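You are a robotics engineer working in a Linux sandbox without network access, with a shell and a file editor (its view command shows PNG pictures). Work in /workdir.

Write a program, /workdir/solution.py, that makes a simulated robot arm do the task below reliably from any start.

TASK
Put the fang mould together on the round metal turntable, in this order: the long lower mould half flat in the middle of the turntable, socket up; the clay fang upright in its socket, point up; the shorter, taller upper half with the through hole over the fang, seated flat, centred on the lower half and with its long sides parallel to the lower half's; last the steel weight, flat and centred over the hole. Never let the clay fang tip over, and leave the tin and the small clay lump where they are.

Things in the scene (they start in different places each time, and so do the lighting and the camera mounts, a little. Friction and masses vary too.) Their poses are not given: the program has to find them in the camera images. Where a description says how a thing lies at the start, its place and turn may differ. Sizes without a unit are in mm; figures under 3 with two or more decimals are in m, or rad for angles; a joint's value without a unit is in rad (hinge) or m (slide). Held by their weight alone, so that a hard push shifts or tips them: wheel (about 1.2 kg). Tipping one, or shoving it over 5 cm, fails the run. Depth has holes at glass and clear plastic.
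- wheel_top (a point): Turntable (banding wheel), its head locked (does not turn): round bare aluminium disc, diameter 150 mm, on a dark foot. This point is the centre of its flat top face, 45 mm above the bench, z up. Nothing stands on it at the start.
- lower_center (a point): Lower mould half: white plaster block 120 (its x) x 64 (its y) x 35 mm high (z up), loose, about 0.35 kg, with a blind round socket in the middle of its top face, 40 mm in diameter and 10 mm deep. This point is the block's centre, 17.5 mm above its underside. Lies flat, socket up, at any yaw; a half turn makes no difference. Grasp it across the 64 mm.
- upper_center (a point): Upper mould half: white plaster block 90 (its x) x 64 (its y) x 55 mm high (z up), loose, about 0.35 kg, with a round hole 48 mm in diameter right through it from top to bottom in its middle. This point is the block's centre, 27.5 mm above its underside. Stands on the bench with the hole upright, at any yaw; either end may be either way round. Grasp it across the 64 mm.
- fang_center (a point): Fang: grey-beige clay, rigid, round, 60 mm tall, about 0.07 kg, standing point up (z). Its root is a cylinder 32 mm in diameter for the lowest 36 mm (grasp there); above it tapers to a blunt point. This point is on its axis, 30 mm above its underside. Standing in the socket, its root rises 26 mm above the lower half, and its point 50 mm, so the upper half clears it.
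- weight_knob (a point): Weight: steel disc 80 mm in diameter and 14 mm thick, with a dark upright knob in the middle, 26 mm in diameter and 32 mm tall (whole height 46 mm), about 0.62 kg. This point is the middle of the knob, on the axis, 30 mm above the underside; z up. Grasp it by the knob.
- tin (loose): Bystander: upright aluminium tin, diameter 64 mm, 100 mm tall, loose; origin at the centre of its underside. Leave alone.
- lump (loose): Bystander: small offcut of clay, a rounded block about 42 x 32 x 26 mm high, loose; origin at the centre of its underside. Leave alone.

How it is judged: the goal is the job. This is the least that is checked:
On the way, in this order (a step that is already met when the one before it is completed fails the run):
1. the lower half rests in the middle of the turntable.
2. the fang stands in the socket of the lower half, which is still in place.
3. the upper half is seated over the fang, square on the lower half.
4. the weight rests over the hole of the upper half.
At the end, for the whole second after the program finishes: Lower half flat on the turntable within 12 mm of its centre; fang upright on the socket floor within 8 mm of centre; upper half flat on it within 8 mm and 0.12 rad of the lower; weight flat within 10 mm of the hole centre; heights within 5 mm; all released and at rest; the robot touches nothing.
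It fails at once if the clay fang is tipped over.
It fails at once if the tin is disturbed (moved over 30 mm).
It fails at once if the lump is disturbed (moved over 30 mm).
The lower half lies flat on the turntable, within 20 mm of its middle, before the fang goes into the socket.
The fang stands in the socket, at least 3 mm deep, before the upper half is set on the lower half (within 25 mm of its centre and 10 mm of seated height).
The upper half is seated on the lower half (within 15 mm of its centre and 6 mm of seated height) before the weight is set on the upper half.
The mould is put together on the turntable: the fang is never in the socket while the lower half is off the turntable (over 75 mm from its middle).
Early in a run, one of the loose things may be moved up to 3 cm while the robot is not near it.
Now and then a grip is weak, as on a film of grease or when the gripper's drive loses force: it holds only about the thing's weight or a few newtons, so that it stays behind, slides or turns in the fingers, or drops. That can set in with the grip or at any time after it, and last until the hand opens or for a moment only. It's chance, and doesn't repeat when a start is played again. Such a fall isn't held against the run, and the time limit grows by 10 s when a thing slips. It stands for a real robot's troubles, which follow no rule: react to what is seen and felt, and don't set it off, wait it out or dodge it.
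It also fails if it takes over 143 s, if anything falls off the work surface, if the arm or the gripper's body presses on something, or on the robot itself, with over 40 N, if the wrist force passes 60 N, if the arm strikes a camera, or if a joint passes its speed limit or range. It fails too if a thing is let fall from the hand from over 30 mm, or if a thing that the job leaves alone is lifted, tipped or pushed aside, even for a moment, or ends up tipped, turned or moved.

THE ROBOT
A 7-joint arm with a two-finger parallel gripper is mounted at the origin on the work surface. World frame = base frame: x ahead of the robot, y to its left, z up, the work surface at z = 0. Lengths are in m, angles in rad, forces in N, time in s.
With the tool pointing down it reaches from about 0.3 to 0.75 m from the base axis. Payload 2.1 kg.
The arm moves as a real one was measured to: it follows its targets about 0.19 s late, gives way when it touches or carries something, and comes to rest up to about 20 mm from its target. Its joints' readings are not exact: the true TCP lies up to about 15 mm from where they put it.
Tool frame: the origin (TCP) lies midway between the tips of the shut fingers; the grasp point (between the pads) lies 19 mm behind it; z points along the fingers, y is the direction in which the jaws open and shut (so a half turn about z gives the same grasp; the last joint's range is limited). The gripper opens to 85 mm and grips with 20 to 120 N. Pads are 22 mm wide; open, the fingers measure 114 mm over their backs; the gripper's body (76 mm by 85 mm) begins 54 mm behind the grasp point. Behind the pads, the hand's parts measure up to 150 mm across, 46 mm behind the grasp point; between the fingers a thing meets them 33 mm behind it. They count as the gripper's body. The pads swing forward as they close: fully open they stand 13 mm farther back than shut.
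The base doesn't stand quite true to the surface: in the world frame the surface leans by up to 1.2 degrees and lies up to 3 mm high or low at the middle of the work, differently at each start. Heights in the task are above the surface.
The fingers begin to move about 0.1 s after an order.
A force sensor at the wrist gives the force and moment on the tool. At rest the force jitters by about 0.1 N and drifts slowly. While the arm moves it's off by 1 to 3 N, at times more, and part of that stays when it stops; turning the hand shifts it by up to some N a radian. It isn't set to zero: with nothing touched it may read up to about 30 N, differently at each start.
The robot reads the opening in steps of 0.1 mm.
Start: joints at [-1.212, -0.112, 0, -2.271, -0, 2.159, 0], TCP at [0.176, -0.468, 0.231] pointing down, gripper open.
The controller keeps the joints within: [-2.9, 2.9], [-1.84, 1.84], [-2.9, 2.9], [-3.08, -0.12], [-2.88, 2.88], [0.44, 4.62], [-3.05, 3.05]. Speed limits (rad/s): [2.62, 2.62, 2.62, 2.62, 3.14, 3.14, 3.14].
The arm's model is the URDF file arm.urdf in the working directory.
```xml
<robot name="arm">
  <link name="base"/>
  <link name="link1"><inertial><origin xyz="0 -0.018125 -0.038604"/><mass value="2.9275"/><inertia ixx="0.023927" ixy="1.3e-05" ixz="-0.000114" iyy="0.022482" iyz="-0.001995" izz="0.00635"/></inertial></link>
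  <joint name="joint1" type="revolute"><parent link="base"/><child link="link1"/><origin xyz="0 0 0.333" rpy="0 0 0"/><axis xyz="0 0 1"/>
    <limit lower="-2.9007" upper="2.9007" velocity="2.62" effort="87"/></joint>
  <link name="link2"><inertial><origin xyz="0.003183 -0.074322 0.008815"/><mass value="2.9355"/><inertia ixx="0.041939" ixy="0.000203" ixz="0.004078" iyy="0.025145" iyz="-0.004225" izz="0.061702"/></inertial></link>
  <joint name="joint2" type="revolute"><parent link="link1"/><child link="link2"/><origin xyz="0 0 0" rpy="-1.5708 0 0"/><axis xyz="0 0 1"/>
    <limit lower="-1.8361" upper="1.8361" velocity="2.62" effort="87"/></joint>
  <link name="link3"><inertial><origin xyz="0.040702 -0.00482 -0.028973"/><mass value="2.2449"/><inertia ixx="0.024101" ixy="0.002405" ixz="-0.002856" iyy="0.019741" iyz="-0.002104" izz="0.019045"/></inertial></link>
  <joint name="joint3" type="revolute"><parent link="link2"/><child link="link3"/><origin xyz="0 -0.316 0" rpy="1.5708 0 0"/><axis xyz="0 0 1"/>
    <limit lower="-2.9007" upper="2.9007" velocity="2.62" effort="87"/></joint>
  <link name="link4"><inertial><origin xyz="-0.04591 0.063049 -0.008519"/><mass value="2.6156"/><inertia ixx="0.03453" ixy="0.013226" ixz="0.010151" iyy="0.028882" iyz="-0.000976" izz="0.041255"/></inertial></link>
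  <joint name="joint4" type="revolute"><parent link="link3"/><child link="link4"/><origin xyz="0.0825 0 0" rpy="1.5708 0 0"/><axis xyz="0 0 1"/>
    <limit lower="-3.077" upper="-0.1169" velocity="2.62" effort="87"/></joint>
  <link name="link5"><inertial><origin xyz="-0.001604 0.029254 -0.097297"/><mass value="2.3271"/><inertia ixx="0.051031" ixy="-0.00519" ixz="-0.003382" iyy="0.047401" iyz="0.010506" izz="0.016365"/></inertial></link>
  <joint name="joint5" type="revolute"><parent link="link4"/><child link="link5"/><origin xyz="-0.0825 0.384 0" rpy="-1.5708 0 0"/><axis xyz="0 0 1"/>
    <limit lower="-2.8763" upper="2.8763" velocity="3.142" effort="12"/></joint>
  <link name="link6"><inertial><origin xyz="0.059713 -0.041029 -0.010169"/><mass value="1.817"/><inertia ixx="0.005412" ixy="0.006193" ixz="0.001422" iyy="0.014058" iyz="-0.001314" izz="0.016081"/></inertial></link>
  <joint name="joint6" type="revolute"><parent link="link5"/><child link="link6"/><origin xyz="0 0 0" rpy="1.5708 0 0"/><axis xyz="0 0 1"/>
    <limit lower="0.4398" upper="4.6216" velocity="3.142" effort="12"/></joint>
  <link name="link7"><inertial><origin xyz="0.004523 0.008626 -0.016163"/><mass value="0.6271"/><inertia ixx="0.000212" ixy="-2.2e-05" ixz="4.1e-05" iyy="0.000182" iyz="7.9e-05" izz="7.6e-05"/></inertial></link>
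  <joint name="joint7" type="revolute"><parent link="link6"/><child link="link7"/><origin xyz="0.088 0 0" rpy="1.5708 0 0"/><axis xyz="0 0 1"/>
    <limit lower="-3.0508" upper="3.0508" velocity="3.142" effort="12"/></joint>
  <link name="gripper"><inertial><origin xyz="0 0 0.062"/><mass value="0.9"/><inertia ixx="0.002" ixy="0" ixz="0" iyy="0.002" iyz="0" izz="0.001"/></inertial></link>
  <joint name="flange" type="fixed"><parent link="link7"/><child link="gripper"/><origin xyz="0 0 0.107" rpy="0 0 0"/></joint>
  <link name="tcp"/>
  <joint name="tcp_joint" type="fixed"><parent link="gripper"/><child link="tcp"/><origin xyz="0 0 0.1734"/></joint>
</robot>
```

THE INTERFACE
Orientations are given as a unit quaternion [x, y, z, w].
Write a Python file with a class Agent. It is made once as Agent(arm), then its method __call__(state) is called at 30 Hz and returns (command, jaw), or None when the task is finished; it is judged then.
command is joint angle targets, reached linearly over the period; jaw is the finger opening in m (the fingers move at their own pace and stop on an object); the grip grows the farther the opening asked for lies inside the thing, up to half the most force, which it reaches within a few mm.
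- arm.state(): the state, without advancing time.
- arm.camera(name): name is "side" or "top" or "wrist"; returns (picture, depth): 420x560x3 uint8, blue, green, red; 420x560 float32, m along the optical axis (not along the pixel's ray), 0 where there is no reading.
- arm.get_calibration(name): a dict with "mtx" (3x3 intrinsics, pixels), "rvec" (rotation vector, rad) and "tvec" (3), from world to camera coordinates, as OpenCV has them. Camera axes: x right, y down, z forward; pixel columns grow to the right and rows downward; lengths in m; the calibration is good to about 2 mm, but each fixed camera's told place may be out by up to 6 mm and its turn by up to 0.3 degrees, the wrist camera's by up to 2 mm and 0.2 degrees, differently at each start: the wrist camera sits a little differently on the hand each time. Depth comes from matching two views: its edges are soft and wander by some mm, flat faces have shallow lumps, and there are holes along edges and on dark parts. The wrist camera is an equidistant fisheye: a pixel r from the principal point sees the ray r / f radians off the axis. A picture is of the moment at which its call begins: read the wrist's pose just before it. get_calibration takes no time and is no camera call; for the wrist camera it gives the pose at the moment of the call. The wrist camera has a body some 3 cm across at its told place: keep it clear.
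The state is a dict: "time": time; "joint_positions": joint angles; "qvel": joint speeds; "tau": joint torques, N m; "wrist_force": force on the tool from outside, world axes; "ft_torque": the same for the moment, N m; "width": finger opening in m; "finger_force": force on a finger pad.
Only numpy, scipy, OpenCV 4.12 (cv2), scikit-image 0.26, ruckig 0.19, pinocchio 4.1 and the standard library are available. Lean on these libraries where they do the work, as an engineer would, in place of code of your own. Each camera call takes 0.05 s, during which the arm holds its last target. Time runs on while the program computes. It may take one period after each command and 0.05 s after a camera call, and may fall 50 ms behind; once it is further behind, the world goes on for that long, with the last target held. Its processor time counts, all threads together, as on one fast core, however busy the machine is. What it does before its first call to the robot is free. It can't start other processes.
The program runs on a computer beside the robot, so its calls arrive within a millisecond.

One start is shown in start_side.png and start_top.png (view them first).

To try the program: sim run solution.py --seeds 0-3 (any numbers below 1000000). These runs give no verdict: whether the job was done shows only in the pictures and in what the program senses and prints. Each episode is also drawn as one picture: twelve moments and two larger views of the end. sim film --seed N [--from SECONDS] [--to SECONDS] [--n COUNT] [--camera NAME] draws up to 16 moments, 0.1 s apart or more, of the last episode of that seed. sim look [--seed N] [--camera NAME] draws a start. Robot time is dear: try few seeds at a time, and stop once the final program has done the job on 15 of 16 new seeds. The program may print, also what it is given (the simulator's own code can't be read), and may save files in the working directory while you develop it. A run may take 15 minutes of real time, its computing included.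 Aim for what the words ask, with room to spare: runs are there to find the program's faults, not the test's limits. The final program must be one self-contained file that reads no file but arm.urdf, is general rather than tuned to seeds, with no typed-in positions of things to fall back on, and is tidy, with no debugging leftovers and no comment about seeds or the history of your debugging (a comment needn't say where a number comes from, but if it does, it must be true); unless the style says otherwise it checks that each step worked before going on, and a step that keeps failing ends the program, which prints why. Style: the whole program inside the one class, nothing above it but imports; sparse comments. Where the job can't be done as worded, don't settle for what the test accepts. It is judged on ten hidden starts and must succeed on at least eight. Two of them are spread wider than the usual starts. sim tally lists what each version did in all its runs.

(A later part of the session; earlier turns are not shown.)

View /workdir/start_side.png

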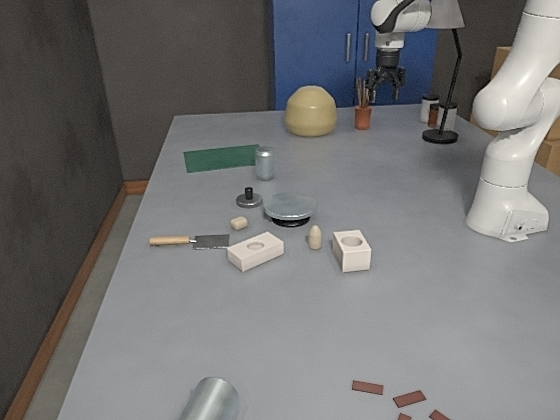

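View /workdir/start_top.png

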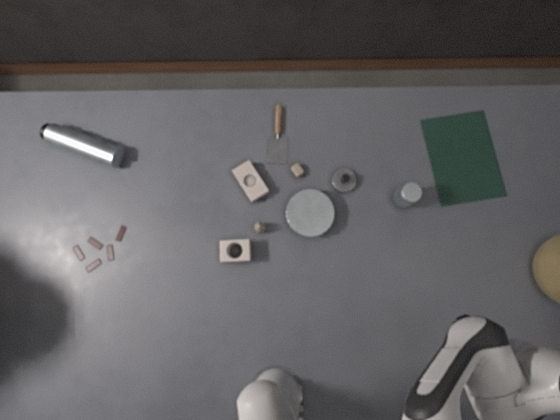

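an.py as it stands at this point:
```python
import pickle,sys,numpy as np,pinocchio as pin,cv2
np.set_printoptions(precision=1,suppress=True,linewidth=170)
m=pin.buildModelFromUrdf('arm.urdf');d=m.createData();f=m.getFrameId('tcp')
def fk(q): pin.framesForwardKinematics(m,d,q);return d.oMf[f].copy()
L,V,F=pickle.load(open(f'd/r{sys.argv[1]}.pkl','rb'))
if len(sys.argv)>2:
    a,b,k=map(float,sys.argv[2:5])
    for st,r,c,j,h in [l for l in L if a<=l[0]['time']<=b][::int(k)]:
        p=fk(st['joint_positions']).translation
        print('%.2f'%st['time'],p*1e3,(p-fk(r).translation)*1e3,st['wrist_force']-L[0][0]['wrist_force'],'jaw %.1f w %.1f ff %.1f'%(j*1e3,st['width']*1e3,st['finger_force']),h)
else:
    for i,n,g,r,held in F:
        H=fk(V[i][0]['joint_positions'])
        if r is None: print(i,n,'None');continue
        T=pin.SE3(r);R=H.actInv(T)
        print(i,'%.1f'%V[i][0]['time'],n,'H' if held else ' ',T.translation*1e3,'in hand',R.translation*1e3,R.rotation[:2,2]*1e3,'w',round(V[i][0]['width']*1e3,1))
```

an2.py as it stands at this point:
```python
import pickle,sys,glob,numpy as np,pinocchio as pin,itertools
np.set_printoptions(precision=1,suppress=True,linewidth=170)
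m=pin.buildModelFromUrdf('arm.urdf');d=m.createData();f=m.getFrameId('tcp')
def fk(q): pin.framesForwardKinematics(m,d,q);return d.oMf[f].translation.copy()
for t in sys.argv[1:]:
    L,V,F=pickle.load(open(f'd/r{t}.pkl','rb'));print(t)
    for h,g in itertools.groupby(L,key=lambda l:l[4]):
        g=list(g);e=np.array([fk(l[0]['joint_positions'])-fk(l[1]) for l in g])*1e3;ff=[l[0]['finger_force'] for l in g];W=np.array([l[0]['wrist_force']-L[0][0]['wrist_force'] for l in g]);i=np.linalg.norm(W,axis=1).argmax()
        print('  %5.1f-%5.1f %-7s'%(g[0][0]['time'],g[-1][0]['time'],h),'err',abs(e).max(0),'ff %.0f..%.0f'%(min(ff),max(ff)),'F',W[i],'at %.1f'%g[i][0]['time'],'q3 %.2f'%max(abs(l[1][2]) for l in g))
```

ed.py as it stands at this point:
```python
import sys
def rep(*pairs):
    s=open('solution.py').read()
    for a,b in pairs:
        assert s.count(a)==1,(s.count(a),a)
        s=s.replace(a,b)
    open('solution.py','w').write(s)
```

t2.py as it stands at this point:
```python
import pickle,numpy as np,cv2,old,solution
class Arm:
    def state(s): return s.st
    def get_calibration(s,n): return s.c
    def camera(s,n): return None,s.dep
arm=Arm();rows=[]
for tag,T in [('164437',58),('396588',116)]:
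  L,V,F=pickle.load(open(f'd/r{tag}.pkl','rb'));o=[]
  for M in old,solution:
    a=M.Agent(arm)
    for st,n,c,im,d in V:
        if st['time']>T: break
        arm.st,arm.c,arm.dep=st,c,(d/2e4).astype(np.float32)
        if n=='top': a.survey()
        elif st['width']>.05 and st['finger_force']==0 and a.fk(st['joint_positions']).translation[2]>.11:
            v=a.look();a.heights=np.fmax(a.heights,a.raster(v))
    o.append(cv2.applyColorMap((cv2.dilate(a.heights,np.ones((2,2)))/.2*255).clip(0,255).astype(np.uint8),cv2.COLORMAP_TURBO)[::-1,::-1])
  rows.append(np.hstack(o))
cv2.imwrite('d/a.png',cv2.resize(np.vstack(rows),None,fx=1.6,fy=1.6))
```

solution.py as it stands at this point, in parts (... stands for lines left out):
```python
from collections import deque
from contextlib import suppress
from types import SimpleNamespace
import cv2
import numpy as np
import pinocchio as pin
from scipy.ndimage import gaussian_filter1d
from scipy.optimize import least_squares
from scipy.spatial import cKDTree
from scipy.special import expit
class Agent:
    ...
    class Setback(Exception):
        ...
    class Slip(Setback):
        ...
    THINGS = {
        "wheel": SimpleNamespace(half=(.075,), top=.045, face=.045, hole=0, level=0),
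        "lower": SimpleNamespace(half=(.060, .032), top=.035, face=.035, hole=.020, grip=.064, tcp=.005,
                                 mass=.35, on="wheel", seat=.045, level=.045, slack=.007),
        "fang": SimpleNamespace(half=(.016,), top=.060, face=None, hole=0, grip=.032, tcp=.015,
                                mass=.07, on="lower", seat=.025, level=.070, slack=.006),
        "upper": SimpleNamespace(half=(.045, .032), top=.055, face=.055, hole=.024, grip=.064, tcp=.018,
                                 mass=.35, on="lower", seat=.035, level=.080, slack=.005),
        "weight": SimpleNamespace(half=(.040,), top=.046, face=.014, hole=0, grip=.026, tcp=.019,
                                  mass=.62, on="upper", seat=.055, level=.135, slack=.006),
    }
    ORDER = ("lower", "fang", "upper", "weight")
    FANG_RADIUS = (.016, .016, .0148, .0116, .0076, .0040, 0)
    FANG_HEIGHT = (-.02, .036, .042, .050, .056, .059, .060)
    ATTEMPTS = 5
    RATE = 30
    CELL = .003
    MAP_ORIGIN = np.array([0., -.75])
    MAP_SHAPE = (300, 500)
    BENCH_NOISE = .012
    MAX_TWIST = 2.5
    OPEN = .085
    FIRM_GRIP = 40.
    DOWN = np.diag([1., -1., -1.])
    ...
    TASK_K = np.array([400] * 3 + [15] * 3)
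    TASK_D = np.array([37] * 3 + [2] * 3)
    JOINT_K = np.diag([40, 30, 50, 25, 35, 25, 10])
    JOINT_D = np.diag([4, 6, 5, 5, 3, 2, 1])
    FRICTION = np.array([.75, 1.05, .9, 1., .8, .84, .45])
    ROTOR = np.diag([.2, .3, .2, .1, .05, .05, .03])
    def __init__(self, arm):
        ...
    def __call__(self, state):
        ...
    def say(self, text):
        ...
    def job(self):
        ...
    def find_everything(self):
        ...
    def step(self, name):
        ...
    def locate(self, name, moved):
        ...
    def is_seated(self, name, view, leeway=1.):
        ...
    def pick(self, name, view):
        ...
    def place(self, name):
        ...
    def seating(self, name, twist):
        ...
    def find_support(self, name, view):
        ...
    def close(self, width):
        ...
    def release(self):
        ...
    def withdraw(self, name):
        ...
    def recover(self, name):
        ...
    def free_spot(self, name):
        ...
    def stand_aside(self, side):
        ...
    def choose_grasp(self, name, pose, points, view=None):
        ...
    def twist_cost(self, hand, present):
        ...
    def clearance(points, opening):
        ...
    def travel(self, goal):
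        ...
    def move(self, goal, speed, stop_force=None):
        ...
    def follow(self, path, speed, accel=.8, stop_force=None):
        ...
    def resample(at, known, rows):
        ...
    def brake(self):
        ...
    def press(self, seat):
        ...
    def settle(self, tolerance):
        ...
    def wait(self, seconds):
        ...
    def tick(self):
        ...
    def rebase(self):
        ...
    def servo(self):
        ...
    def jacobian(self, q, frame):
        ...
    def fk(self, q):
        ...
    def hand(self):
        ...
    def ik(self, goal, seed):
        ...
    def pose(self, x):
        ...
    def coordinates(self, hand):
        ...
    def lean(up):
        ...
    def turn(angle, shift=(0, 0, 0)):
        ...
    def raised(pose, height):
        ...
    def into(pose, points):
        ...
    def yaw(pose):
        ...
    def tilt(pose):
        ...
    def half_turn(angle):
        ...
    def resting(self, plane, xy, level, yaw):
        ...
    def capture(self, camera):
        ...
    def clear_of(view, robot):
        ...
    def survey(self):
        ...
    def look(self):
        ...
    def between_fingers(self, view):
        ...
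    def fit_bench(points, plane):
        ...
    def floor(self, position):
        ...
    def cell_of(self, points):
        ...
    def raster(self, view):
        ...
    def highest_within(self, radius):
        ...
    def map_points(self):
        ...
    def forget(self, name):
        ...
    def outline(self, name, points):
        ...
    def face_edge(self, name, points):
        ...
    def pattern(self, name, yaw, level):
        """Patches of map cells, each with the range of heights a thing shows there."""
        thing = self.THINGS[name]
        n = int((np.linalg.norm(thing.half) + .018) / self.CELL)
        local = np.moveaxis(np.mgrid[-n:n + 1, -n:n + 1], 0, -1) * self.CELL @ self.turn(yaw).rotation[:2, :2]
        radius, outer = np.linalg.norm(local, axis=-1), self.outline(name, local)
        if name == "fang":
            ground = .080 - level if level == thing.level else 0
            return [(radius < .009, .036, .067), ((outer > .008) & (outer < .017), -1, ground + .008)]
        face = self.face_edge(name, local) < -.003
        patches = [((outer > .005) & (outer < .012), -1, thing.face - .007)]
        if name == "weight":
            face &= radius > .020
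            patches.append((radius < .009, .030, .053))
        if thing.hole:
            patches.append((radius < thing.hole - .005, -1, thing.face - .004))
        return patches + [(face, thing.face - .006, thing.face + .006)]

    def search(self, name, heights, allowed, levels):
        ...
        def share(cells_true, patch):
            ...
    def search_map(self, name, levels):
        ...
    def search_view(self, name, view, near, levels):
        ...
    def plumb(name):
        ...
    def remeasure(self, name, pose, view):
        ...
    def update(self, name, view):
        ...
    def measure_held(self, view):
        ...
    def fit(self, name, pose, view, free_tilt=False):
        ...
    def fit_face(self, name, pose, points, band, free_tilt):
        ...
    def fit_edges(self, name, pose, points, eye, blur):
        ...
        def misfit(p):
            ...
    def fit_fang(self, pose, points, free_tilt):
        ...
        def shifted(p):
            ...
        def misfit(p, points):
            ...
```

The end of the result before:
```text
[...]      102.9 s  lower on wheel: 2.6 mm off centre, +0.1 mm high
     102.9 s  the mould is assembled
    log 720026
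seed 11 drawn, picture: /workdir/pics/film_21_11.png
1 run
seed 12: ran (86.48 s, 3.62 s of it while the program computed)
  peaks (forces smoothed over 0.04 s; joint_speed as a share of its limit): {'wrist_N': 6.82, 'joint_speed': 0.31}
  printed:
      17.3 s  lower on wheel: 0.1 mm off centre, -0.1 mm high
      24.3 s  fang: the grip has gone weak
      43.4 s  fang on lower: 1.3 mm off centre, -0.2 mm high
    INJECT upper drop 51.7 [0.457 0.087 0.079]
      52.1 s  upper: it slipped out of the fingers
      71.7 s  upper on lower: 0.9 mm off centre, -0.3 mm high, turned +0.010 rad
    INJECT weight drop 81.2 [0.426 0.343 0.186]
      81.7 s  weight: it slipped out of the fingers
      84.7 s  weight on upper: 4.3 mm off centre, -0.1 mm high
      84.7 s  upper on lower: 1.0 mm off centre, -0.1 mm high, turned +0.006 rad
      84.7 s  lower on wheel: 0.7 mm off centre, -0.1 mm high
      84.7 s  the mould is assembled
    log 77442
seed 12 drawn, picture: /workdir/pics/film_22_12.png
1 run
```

```bash
cd /workdir; sim film --seed 11 --from 65.4 --to 87 --n 16; python an.py 720026 | awk '$2>64 && $2<88'; python an2.py 720026 77442; sim tally | tail -5
```

```bash
cd /workdir; sed -n 85,345p solution.py
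```

```text
picture: /workdir/pics/part_1_11.png
33 72.6 upper   [ 293.3 -542.4    3.9] in hand [-21.1  10.4 128.4] [ -5.2 -25.4] w 85.0
33 72.6 upper   [ 293.3 -542.3    3.9] in hand [-21.1  10.4 128.4] [ -5.4 -25. ] w 85.0
34 74.0 upper   [ 294.6 -540.5    3.5] in hand [-1.1 -4.3 67.3] [1.4 2.2] w 85.0
35 75.4 upper H [ 295.5 -539.3    3.4] in hand [ 0.5 -1.2 17.6] [-0.6  0. ] w 85.0
36 77.9 upper H [ 295.3 -539.4   18.2] in hand [-0.3  0.  18. ] [-0.6  0.7] w 63.3
37 80.6 upper H [ 286.1 -321.8  160.2] in hand [-0.2 -0.1 18. ] [-0.6  1. ] w 63.3
37 80.6 lower   [ 286.8 -318.4   46. ] in hand [  0.5  -7.  132. ] [1.3 3.4] w 63.3
38 83.2 upper H [ 286.6 -317.7   88.6] in hand [-0.2 -0.  17.9] [-1.   0.8] w 63.3
38 83.2 lower   [ 288.1 -316.8   45.7] in hand [ 1.3 -1.9 60.8] [-2.9  1.9] w 63.3
39 86.6 upper   [ 286.5 -319.6   81.3] in hand [-27.1   0.3 127.2] [ 0.8 -6.1] w 85.0
39 86.6 upper   [ 286.5 -319.6   81.3] in hand [-27.1   0.2 127.1] [ 0.5 -4.2] w 85.0
39 86.6 lower   [ 286.7 -319.5   46.5] in hand [-27.   -0.7 161.9] [ 0.5 -4.2] w 85.0
720026
    0.0-  7.1 None    err [2.8 4.7 3.6] ff 0..69 F [1.9 3.8 0.4] at 2.7 q3 0.24
    7.2-  9.8 lower   err [2.5 2.6 5.7] ff 60..69 F [ 2.1  2.1 -5.2] at 9.4 q3 0.07
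    9.8- 17.6 None    err [3.6 2.6 4.7] ff 0..69 F [2.1 2.9 3. ] at 12.2 q3 0.09
   17.6- 23.5 lower   err [2.1 3.6 4. ] ff 68..71 F [-3.6  5.8 12.8] at 23.5 q3 0.13
   23.6- 32.6 None    err [4.1 3.4 5. ] ff 0..69 F [2.6 3.2 0.4] at 27.7 q3 0.14
   32.6- 36.9 fang    err [ 5.4 11.5  2.2] ff 10..60 F [ 2.3  3.9 -0.6] at 35.0 q3 0.03
   37.0- 44.6 None    err [2.9 2.4 5.8] ff 0..60 F [2.3 1.9 3.1] at 39.3 q3 0.02
   44.6- 50.9 fang    err [3.2 2.7 2.7] ff 60..61 F [1.  2.6 7.3] at 50.9 q3 0.08
   51.0- 60.7 None    err [3.7 3.6 5.1] ff 0..70 F [2.2 5.5 1. ] at 55.8 q3 0.22
   60.7- 66.1 upper   err [3.2 2.8 4.2] ff 60..70 F [ 2.8  2.7 -3.8] at 64.5 q3 0.14
   66.1- 76.9 None    err [3.1 1.7 4.7] ff 0..71 F [0.  1.3 6.2] at 76.8 q3 0.13
   76.9- 84.0 upper   err [1.9 3.2 4. ] ff 70..71 F [ 1.8  1.6 -4. ] at 79.9 q3 0.06
   84.0- 93.5 None    err [2.8 4.4 4.9] ff 0..71 F [ 0.8  4.3 -0.7] at 88.7 q3 0.27
   93.6-100.1 weight  err [1.3 3.2 2.4] ff 59..60 F [ 2.8  2.7 -7.2] at 96.4 q3 0.14
  100.2-103.3 None    err [1.9 0.7 4.6] ff 0..60 F [1.6 0.5 3.7] at 102.2 q3 0.14
77442
    0.0-  7.6 None    err [2.9 3.4 2.4] ff 0..70 F [-0.3 -0.9  7.7] at 7.4 q3 0.19
    7.6- 14.5 lower   err [2.  4.3 5.8] ff 68..69 F [ 0.9  1.1 -6.4] at 9.8 q3 0.14
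   14.6- 24.2 None    err [2.7 2.6 5.4] ff 0..69 F [ 1.5 -0.3 -3.5] at 14.8 q3 0.22
   24.2- 25.3 fang    err [0.6 0.2 2.4] ff 5..60 F [ 1.  -1.1  0.5] at 25.0 q3 0.04
   25.3- 32.7 None    err [3.3 2.2 5.3] ff 0..60 F [2.1 0.2 1.5] at 28.4 q3 0.04
   32.7- 40.4 fang    err [1.2 2.8 2.9] ff 60..61 F [ 0.2 -0.7  4.2] at 40.4 q3 0.13
   40.4- 49.5 None    err [1.9 3.3 5.5] ff 0..70 F [3.7 0.8 1.2] at 44.2 q3 0.15
   49.5- 52.1 upper   err [2.2 1.3 4. ] ff 60..70 F [ 0.5 -1.2 -4.2] at 51.1 q3 0.06
   52.1- 60.7 None    err [1.9 1.5 4.8] ff 0..70 F [ 2.8 -0.8  2.3] at 54.5 q3 0.07
   60.7- 69.1 upper   err [2.4 2.5 3.8] ff 69..71 F [-0.4 -1.3  8.4] at 68.9 q3 0.05
   69.1- 78.3 None    err [2.4 1.9 6.2] ff 0..70 F [0.9 0.1 3.7] at 73.1 q3 0.09
   78.3- 81.7 weight  err [4.2 3.3 6.3] ff 59..60 F [ 1.3 -2.2 -8. ] at 80.5 q3 0.05
   81.7- 85.1 None    err [1.7 1.3 6. ] ff 0..9 F [-1.5 -1.9 15.4] at 82.1 q3 0.06
version 6, inj1.py: 1 runs, on seeds 9; peak wrist force 7 N, highest fall 99 mm, largest shift of a thing to be left alone 0 mm
version 7, inj2.py: 1 runs, on seeds 10; peak wrist force 7 N, highest fall 102 mm, largest shift of a thing to be left alone 0 mm
version 8, inj1.py: 1 runs, on seeds 11; peak wrist force 8 N, highest fall 46 mm, largest shift of a thing to be left alone 0 mm
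version 9, inj2.py: 1 runs, on seeds 12; peak wrist force 7 N, highest fall 36 mm, largest shift of a thing to be left alone 0 mm
The program as it stands hasn't run.
```

```text
        self.state = state
        try:
            next(self.script)
        except StopIteration:
            return None
        return self.servo(), self.jaw

    def say(self, text):
        print(f"{self.state['time']:6.1f} s  {text}")

    # ---- the job

    def job(self):
        self.rebase()
        try:
            try:
                self.find_everything()
            except self.Setback as why:
                self.say(why)
                yield from self.stand_aside(1)
                self.find_everything()
            for name in self.ORDER:
                view = yield from self.step(name)
            if not (self.is_seated("upper", view, 1.6) and self.is_seated("lower", view, 1.7)):
                raise self.Setback("the mould has shifted under the weight")
            self.say("the mould is assembled")
        except self.Setback as why:
            self.say(f"giving up: {why}")
        yield from self.wait(.3)

    def find_everything(self):
        self.survey()
        for name in ("wheel", "lower", "upper", "weight", "fang"):
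            self.poses[name] = self.search_map(name, [0])

    def step(self, name):
        moved = False
        for attempt in range(self.ATTEMPTS + 1):
            try:
                view = yield from self.locate(name, moved)
                if moved and self.is_seated(name, view):
                    return view
                if attempt == self.ATTEMPTS:
                    break
                moved = True
                yield from self.pick(name, view)
                yield from self.place(name)
            except self.Setback as why:
                self.say(f"{name}: {why}")
                yield from self.recover(name)
        raise self.Setback(f"the {name} is not in place after {self.ATTEMPTS} attempts")

    def locate(self, name, moved):
        """Hovers over a thing and measures it, asking the top camera if it is not there."""
        thing = self.THINGS[name]
        levels = [0]
        if moved:
            levels += [self.THINGS[n].level for n in self.ORDER[:self.ORDER.index(name) + 1]]
            levels += [.080] * (name == "fang")
        else:
            self.survey()
        for fresh in (False, True):
            if fresh:
                yield from self.stand_aside(np.sign(self.x[1]))
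                self.survey()
                self.poses[name] = self.search_map(name, levels)
            guess = self.poses[name]
            if moved and not fresh:
                hand = self.pose(self.x)
                hand.translation = guess.translation
            else:
                hand = self.choose_grasp(name, guess, self.map_points())[0]
            hand.translation = (guess.translation + .025 * hand.rotation[:, 0]
                                + [0, 0, .125 if not moved else thing.top + .075])
            yield from self.travel(hand)
            self.jaw = self.OPEN
            yield from self.settle(.003)
            view = self.look()
            found = self.search_view(name, view, guess.translation, levels)
            if found is not None:
                self.forget(name)
                self.poses[name] = found
                self.heights = np.fmax(self.heights, self.raster(view))
                return view
        raise self.Setback("cannot see it standing anywhere")

    def is_seated(self, name, view, leeway=1.):
        thing = self.THINGS[name]
        if np.linalg.norm((self.poses[name].translation - self.poses["wheel"].translation)[:2]) > .06:
            return False
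        if not self.update(thing.on, view):
            raise self.Setback(f"cannot see the {thing.on} under the {name}")
        error = self.poses[thing.on].actInv(self.poses[name])
        offset = np.linalg.norm(error.translation[:2])
        rise = error.translation[2] - thing.seat
        turn = self.half_turn(self.yaw(error)) if name == "upper" else 0.
        leaning = self.tilt(error) > self.plumb(name)
        self.say(f"{name} on {thing.on}: {offset * 1e3:.1f} mm off centre, {rise * 1e3:+.1f} mm high"
                 + (f", turned {turn:+.3f} rad" if turn else "") + (", leaning" if leaning else ""))
        return offset < thing.slack * leeway and abs(turn) < .07 * leeway and abs(rise) < .0035 and not leaning

    def pick(self, name, view):
        thing = self.THINGS[name]
        hand, self.jaw = self.choose_grasp(name, self.poses[name], view.solid[::3], view)
        hand = hand * self.turn(0, [0, -self.jaw_centre, 0])
        grasp = self.poses[name].actInv(hand)
        ready = self.coordinates(self.raised(hand, thing.top - thing.tcp + .012))
        over = ready.copy()
        over[2] = max(ready[2], self.x[2] - .015)
        yield from self.follow(np.array([self.x, over, ready]), .2)
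        yield from self.settle(.002)
        if not self.update(name, self.look()):
            raise self.Setback("it is no longer where it was seen")
        hand = self.poses[name] * grasp
        if np.linalg.norm((hand.translation - self.hand().translation)[:2]) > .004:
            yield from self.move(self.raised(hand, thing.top - thing.tcp + .012), .06)
        if (yield from self.move(hand, .07, stop_force=7)):
            raise self.Setback("the fingers met something on the way down")
        yield from self.settle(.0015)
        if self.update(name, self.between_fingers(self.look())):
            hand = self.poses[name] * grasp
            if np.linalg.norm(hand.translation - self.hand().translation) > .001:
                yield from self.move(hand, .03, stop_force=7)
                yield from self.settle(.001)
        yield from self.close(thing.grip)
        self.forget(name)
        self.held = SimpleNamespace(name=name, pose=grasp.inverse(), width=self.state["width"],
                                    picked=hand, watched=True)
        self.payload = 9.81 * thing.mass
        yield from self.move(self.raised(hand, .014), .04)
        yield from self.settle(.003)
        slid = self.measure_held(self.look())
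        if slid > .005:
            raise self.Setback(f"it slid {slid * 1e3:.0f} mm in the fingers")
        if name == "lower":
            self.jaw_centre = self.held.pose.act(np.array([0, 0, .025]))[1]

    def place(self, name):
        thing = self.THINGS[name]
        above = {"fang": .010, "upper": .050}.get(name, 0.)
        twist = self.x[3]
        yield from self.travel(self.raised(self.seating(name, twist), above + .028))
        yield from self.settle(.002)
        view = self.look()
        self.measure_held(view)
        if name == "lower" or not self.update(thing.on, view):
            yield from self.find_support(thing.on, view)
        if name == "upper":
            yield from self.move(self.raised(self.seating(name, twist), above + .010), .06)
        gap = .016 if name == "fang" else .008
        for _ in range(4):
            if (yield from self.move(self.raised(self.seating(name, twist), gap), .05, stop_force=4)):
                yield from self.move(self.raised(self.hand(), .008), .03)
            yield from self.settle(.001)
            view = self.look()
            self.measure_held(view)
            self.update(thing.on, view)
            miss = view.hand.actInv(self.seating(name, twist)).translation
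            if np.linalg.norm(miss[:2]) < (.0015 if name == "fang" else .002) and miss[2] < gap + .004:
                seat = self.seating(name, twist)
                touched = yield from self.press(seat)
                if not touched or abs(self.hand().actInv(seat).translation[2]) > .004:
                    self.measure_held(self.look())
                short = self.hand().actInv(self.seating(name, twist)).translation[2]
                if short < .004:
                    break
                self.say(f"{name}: stopped {short * 1e3:.1f} mm short of its seat")
                yield from self.move(self.raised(self.hand(), max(gap - short, .005)), .03)
        else:
            raise self.Setback("cannot line it up with its seat")
        yield from self.release()

    def seating(self, name, twist):
        """The hand's pose that puts the held thing on its seat, with the least turn of the wrist."""
        thing = self.THINGS[name]
        seat = self.poses[thing.on] * self.turn(0, [0, 0, thing.seat])
        if name == "upper":
            to_fang = seat.actInv(self.poses["fang"].translation)
            seat = seat * self.turn(0, np.clip(to_fang, -.004, .004) * [.3, .3, 0])
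            hands = [seat * self.turn(a) * self.held.pose.inverse() for a in (0, np.pi)]
            return min(hands, key=lambda hand: self.twist_cost(hand, twist))
        now = self.coordinates(seat * self.held.pose.inverse())[3]
        return seat * self.turn(np.clip(twist, -1.3, 1.3) - now) * self.held.pose.inverse()

    def find_support(self, name, view):
        """Searches for the support from where the hand is, then from beside it."""
        guess, level = self.poses[name].translation, [self.THINGS[name].level]
        found = self.search_view(name, view, guess, level)
        if found is None:
            yield from self.move(self.raised(self.hand(), .02) * self.turn(0, [.06, 0, 0]), .1)
            yield from self.settle(.003)
            found = self.search_view(name, self.look(), guess, level)
        if found is None:
            raise self.Setback(f"cannot see the {name}")
        self.poses[name] = found

    def close(self, width):
        goal, steady = width - .010, 0
        for _ in range(3 * self.RATE):
            before = self.state["width"]
            self.jaw = max(goal, self.jaw - .0015)
            yield
            steady = steady + 1 if self.jaw == goal and abs(self.state["width"] - before) < .0002 else 0
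            if steady == 5:
                break
        if abs(self.state["width"] - width) > .004:
            raise self.Setback(f"the fingers closed to {self.state['width'] * 1e3:.1f} mm")

    def release(self):
        name, in_hand = self.held.name, self.held.pose
        self.poses[name] = self.hand() * in_hand
        self.held = None
        self.payload = 0.
        yield from self.wait(.1)
        yield from self.withdraw(name)

    def withdraw(self, name):
        thing = self.THINGS[name]
        goal = min(self.OPEN, thing.grip + .020)
        self.jaw = max(self.jaw, self.state["width"] - .003)
        for _ in range(2 * self.RATE):
            self.jaw = min(goal, self.jaw + .002)
            yield
            if self.state["width"] > goal - .003:
                break
        yield from self.move(self.raised(self.pose(self.x), thing.top - thing.tcp + .015), .1)

    def recover(self, name):
        """Leaves the hand open and clear of things, setting down whatever it still holds."""
        try:
            if self.held:
                self.held.watched = False
            yield from self.brake()
            if self.held:
                spot = self.held.picked
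                if np.linalg.norm((spot.translation - self.hand().translation)[:2]) > .01:
                    with suppress(self.Setback):
                        self.measure_held(self.look())
                    spot = self.free_spot(name)
                    yield from self.travel(self.raised(spot, .018))
                yield from self.press(spot)
                yield from self.release()
                return
        except self.Slip as why:
            self.say(f"{name}: {why}")
            yield from self.brake()
        yield from self.withdraw(name)

    def free_spot(self, name):
        """A hand pose that sets the held thing on the nearest clear piece of bench."""
        room = cv2.distanceTransform((self.heights < self.BENCH_NOISE).astype(np.uint8), cv2.DIST_L2, 5) * self.CELL
        reach = np.linalg.norm(self.cells, axis=-1)
        way = np.linalg.norm(self.cells - self.hand().translation[:2], axis=-1)
        enough = np.linalg.norm(self.THINGS[name].half) + .03
        merit = np.where((reach > .33) & (reach < .73), np.minimum(room, enough) - .05 * way, -np.inf)
        xy = self.cells[np.unravel_index(merit.argmax(), merit.shape)]
        spot = self.resting(self.plane, xy, self.floor_shift, self.yaw(self.hand() * self.held.pose))
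        return spot * self.held.pose.inverse()

    def stand_aside(self, side):
        """Clears the top camera's view, to the left (1) or right (-1)."""
```

View /workdir/pics/part_1_11.png

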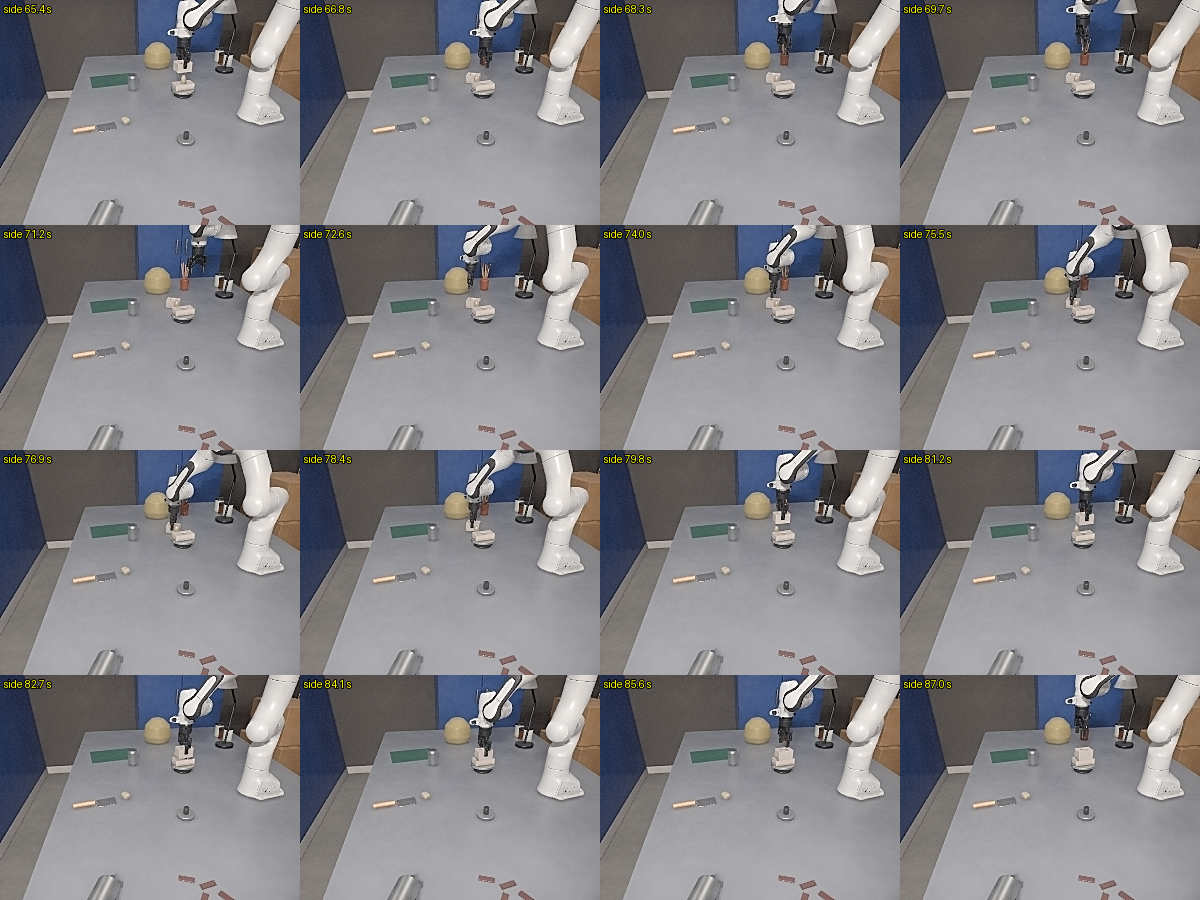

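```bash
cd /workdir; python - <<'E'
from ed import rep
rep(
('''                view = yield from self.step(name)
''','''                view = yield from self.step(name)
                if name == "upper" and not self.fang_stands(view):
                    raise self.Setback("the fang no longer stands in its socket")
'''),
('''    def pick(self''','''    def fang_stands(self, view):
        """Whether the fang's point shows in the upper half's hole."""
        x, y, z = self.into(self.poses["lower"], view.points).T
        point = self.THINGS["fang"].seat + self.THINGS["fang"].top
        return np.sum((np.hypot(x, y) < .013) & (abs(z - point + .004) < .008)) > 30

    def pick(self'''),
("        if thing.hole:\n            patches","        if thing.hole and not (name == \"lower\" and level):\n            patches"),
('''        room = cv2.distanceTransform((self.heights < self.BENCH_NOISE).astype(np.uint8), cv2.DIST_L2, 5) * self.CELL
''','''        bare = (self.heights < self.BENCH_NOISE).astype(np.uint8)
        room = cv2.distanceTransform(bare, cv2.DIST_L2, 5) * self.CELL
'''),
('''            if moved and not fresh:
                hand = self.pose(self.x)
                hand.translation = guess.translation
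            else:
                hand = self.choose_grasp(name, guess, self.map_points())[0]
            hand.translation = (guess.translation + .025 * hand.rotation[:, 0]
                                + [0, 0, .125 if not moved else thing.top + .075])
''','''            if moved and not fresh:
                hand, height = self.pose(self.x), thing.top + .075
            else:
                hand, height = self.choose_grasp(name, guess, self.map_points())[0], .125
            hand.translation = guess.translation + .025 * hand.rotation[:, 0] + [0, 0, height]
'''),
)
E
cat > t3.py <<'E'
import pickle,numpy as np,cv2,solution,pinocchio as pin
class Arm:
    def state(s): return s.st
    def get_calibration(s,n): return s.c
    def camera(s,n): return None,s.dep
arm=Arm();o=[]
for tag,T in [('720026',86.6),('77442',71.7)]:
    L,V,F=pickle.load(open(f'd/r{tag}.pkl','rb'));a=solution.Agent(arm)
    i,n,g,r,h=[f for f in F if f[1]=='lower' and abs(V[f[0]][0]['time']-T)<.3][-1]
    arm.st,_,arm.c,im,d=V[i];arm.dep=(d/2e4).astype(np.float32);v=a.look();a.poses['lower']=pin.SE3(r)
    x,y,z=a.into(a.poses['lower'],v.points).T;print(a.fang_stands(v),np.sum((np.hypot(x,y)<.013)&(abs(z-.081)<.008)))
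    o.append(np.vstack([cv2.imdecode(im,1),cv2.imdecode(V[-1][3],1)]))
cv2.imwrite('d/a.png',np.hstack(o))
E
python t3.py; awk 'length>115' solution.py; sed -n 350,560p solution.py
```

View /workdir/d/a.png

```text
False 0
True 777

    def stand_aside(self, side):
        """Clears the top camera's view, to the left (1) or right (-1)."""
        yield from self.travel(self.pose([.48, np.copysign(1.2, side), .24, 0, 0, 0]))

    # ---- grasp and path planning

    def choose_grasp(self, name, pose, points, view=None):
        """The hand pose and jaw opening that keep clearest of the surroundings."""
        thing = self.THINGS[name]
        local = self.into(pose, points)
        near = (np.linalg.norm(local[:, :2], axis=1) < .14) & (local[:, 2] > .006) & (local[:, 2] < .2)
        own = (self.outline(name, local) < (.006 if view else .012)) & (local[:, 2] < thing.top + .01)
        local = local[near & ~own]
        local = local[::len(local) // 1500 + 1]
        if len(thing.half) == 2:
            turns, openings = (0, np.pi), (self.OPEN, .079, .074)
            shifts = (0, -.01, .01, -.02, .02) + ((-.03, .03) if name == "lower" else ())
        else:
            start = self.x[3] - self.coordinates(pose * pin.SE3(self.DOWN, np.zeros(3)))[3]
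            turns, shifts = start + np.arange(24) * np.pi / 12, (0,)
            openings = (thing.grip + .030, thing.grip + .016)
        options = []
        for angle in turns:
            for shift in shifts:
                grasp = self.turn(angle, [shift, 0, thing.tcp]) * pin.SE3(self.DOWN, np.zeros(3))
                cost = .004 * self.twist_cost(pose * grasp, self.x[3]) + .2 * abs(shift)
                for opening in openings:
                    room = self.clearance(self.into(grasp, local), opening)
                    merit = min(room, .012 if len(thing.half) == 2 else .025) + .3 * opening - cost
                    options.append((merit, pose * grasp, opening))
        return max(options, key=lambda option: option[0])[1:]

    def twist_cost(self, hand, present):
        twist = self.coordinates(hand)[3]
        return abs(twist - present) + .5 * abs(twist) + 100 * (abs(twist) > self.MAX_TWIST)

    @staticmethod
    def clearance(points, opening):
        """Distance from points in the tool frame to the space the hand sweeps coming down."""
        back = opening / 2 + .0145
        # centre x, half x, half y, and how far behind the TCP each part begins
        parts = np.array([[0, .012, back, 0], [0, .019, back + .008, .04], [0, .020, back + .019, .058],
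                          [0, .040, .045, .068], [-.07, .020, .032, .122]])
        if len(points) < 4:
            return np.inf
        x, y, z = points.T[:, :, None]
        gaps = np.stack([abs(x - parts[:, 0]) - parts[:, 1], abs(y) - parts[:, 2], z + parts[:, 3]])
        distance = np.linalg.norm(np.maximum(gaps, 0), axis=0) + np.minimum(gaps.max(0), 0)
        return np.partition(distance.min(1), 3)[3]

    def travel(self, goal):
        """Goes to a pose round or over what is in the way; a load is kept low."""
        start, end = self.x.copy(), self.coordinates(goal)
        reach = .088 + np.sqrt(.705 ** 2 - (end[2] - .053) ** 2)
        end[0] = np.clip(end[0], .29, reach)
        if self.held:
            radius = max(np.linalg.norm(self.THINGS[self.held.name].half), .04) + .025
            hang = self.held.pose.translation[2] + .022
            speed, accel = .22 if self.held.name == "fang" else .28, .6
        else:
            radius, hang, speed, accel = .09, .03, .45, 1.2
        # The hand is wider than the fingers, but higher up
        needed = np.maximum(self.highest_within(radius), self.highest_within(.105) - .045)
        needed[needed < self.BENCH_NOISE] = 0
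        u = np.linspace(0, 1, 80)
        routes = []
        for bow in (0, -.05, .05, -.1, .1, -.16, .16):
            path = start + np.outer(u, end - start)
            path[:, 0] += bow * np.sin(np.pi * u)
            if bow and not (self.held and .33 < path[:, 0].min() and path[:, 0].max() < .74):
                continue
            xy = path[:, :1] * np.c_[np.cos(path[:, 1]), np.sin(path[:, 1])]
            along = np.r_[0, np.linalg.norm(np.diff(xy, axis=0), axis=1).cumsum()]
            below = needed[tuple(np.clip(self.cell_of(xy), 0, np.array(self.MAP_SHAPE) - 1).T)]
            cost = along[-1] * (1 + 4 * np.mean(below > 0) + 10 * below.mean())
            routes.append((cost, path, along, below + np.minimum(below, .006) + self.floor(xy) + hang))
        _, path, along, lowest = min(routes, key=lambda route: route[0])
        if along[-1] > .04:
            lowest[[0, -1]] = np.maximum(lowest[[0, -1]], path[[0, -1], 2])
            if not self.held:
                lowest = np.maximum(lowest, path[:, 2])
            lowest = np.minimum(np.maximum.accumulate(lowest), np.maximum.accumulate(lowest[::-1])[::-1])
            path[:, 2] = (lowest - np.maximum(abs(along[:, None] - along) - .01, 0)).max(1)
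            path = np.vstack([np.linspace(start, path[0], 20), path, np.linspace(path[-1], end, 20)])
        else:
            path = np.array([start, end])
        yield from self.follow(path, speed, accel)

    # ---- motion

    def move(self, goal, speed, stop_force=None):
        end = self.coordinates(goal)
        return (yield from self.follow(np.array([self.x, end]), speed, min(.8, 6 * speed), stop_force))

    def follow(self, path, speed, accel=.8, stop_force=None):
        """Runs along a path of coordinates; returns True if an upward force stopped it."""
        scale = np.array([1, path[:, 0].mean(), 1, *[speed / 1.5] * 3])
        along = np.r_[0, (np.linalg.norm(np.diff(path, axis=0) * scale, axis=1) + 1e-7).cumsum()]
        even, step = np.linspace(0, along[-1], 200, retstep=True)
        padded = np.pad(self.resample(even, along, path), ((80, 80), (0, 0)), "reflect", reflect_type="odd")
        path = gaussian_filter1d(padded, min(.008 / step, 18), axis=0)[80:-80]
        bend = np.linalg.norm(np.diff(path * scale, 2, axis=0), axis=1) / step ** 2
        limit = np.r_[0, np.minimum(speed ** 2, accel / (bend + 1e-6)), 0]
        pace = np.sqrt((limit + 2 * accel * abs(even[:, None] - even)).min(1))
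        times = np.r_[0, (2 * step / (pace[1:] + pace[:-1])).cumsum()]
        progress = np.interp(np.arange(-3, times[-1] * self.RATE + 5) / self.RATE, times, even)
        progress = np.r_[gaussian_filter1d(progress, 1.8, mode="nearest"), even[-1]]
        resting = self.state["wrist_force"][2]
        for self.x in self.resample(progress, even, path):
            yield from self.tick()
            if stop_force and self.state["wrist_force"][2] - resting > stop_force:
                self.rebase()
                return True
        return False

    @staticmethod
    def resample(at, known, rows):
        return np.column_stack([np.interp(at, known, column) for column in rows.T])

    def brake(self):
        step = self.x - self.coordinates(self.fk(self.reference[-2]))
        for share in np.linspace(.85, 0, 7):
            self.x = self.x + share * step
            yield from self.tick()

    def press(self, seat):
        """Lowers the hand slowly through a pose until the load is felt to land."""
        start, end = self.x.copy(), self.coordinates(self.raised(seat, -.012))
        middle = self.coordinates(seat)
        ticks = max(int(abs(start[2] - end[2]) / .014 * self.RATE), 2)
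        forces = deque([self.state["wrist_force"][2]] * 20, 20)
        for i in range(1, ticks + 1):
            self.x = start + (middle - start) * min(1, i / 8)
            self.x[2] = start[2] + (end[2] - start[2]) * i / ticks
            yield from self.tick()
            forces.append(self.state["wrist_force"][2])
            if min(forces[-1], forces[-2]) - forces[0] > 2.5:
                self.rebase()
                return True
        self.rebase()
        return False

    def settle(self, tolerance):
        calm = 0
        for i in range(self.RATE):
            yield from self.tick()
            miss = np.linalg.norm(self.hand().translation - self.pose(self.x).translation)
            calm = calm + 1 if miss < tolerance and abs(self.state["qvel"]).max() < .015 else 0
            if calm >= 2 and i >= 4:
                return

    def wait(self, seconds):
        for _ in range(int(seconds * self.RATE)):
            yield from self.tick()

    def tick(self):
        """One control period, keeping watch on the grip."""
        yield
        held = self.held
        if held is None:
            return
        if self.state["width"] < self.jaw + .0015:
            self.poses[held.name] = self.hand() * held.pose
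            self.held, self.payload = None, 0.
            raise self.Slip("it slipped out of the fingers")
        if held.watched:
            weak = self.state["finger_force"] < self.FIRM_GRIP or self.state["width"] < held.width - .003
            # Over the turntable the seat is the nearest place to set it down anyway
            away = np.linalg.norm((self.hand().translation - self.poses["wheel"].translation)[:2]) > .1
            if weak and away:
                raise self.Setback("the grip has gone weak")

    def rebase(self):
        """Makes the arm's present pose the reference."""
        self.x = self.coordinates(self.hand())
        self.reference = deque([self.state["joint_positions"].copy()] * 5, 5)

    def servo(self):
        """Joint targets that cancel the soft arm's damping, friction and sag."""
        q, ref = self.state["joint_positions"], self.reference
        ref.append(self.ik(self.pose(self.x), ref[-1]))
        speed = (ref[-1] - ref[-2]) * self.RATE
        accel = np.clip((ref[-1] - 2 * ref[-2] + ref[-3]) * self.RATE ** 2, -6, 6)
        error = ref[-4] - q
        speed_error = (ref[-3] - ref[-5]) * self.RATE / 2 - self.state["qvel"]
        jac = self.jacobian(q, self.flange)
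        stiffness = jac.T @ (self.TASK_K[:, None] * jac) + self.JOINT_K
        damping = jac.T @ (self.TASK_D[:, None] * jac) + self.JOINT_D
        inertia = pin.crba(self.model, self.data, q) + self.ROTOR
        self.load += .25 * (self.payload - self.load)
        self.integral = np.clip(self.integral + 2 / self.RATE * stiffness @ np.clip(error, -.01, .01), -5, 5)
        torque = (damping @ (speed + .3 * speed_error) + inertia @ accel + self.integral + jac[2] * self.load
                  + .9 * self.FRICTION * np.tanh((speed + 3 * error) / .004))
        target = ref[-1] + .8 * error + np.linalg.solve(stiffness, torque)
        return np.clip(target, self.model.lowerPositionLimit + .02, self.model.upperPositionLimit - .02)

    # ---- kinematics

    def jacobian(self, q, frame):
        return pin.computeFrameJacobian(self.model, self.data, q, frame, pin.LOCAL_WORLD_ALIGNED).copy()

    def fk(self, q):
        pin.framesForwardKinematics(self.model, self.data, q)
        return self.data.oMf[self.tcp].copy()

    def hand(self):
        return self.fk(self.state["joint_positions"])

    def ik(self, goal, seed):
        q = seed.copy()
```

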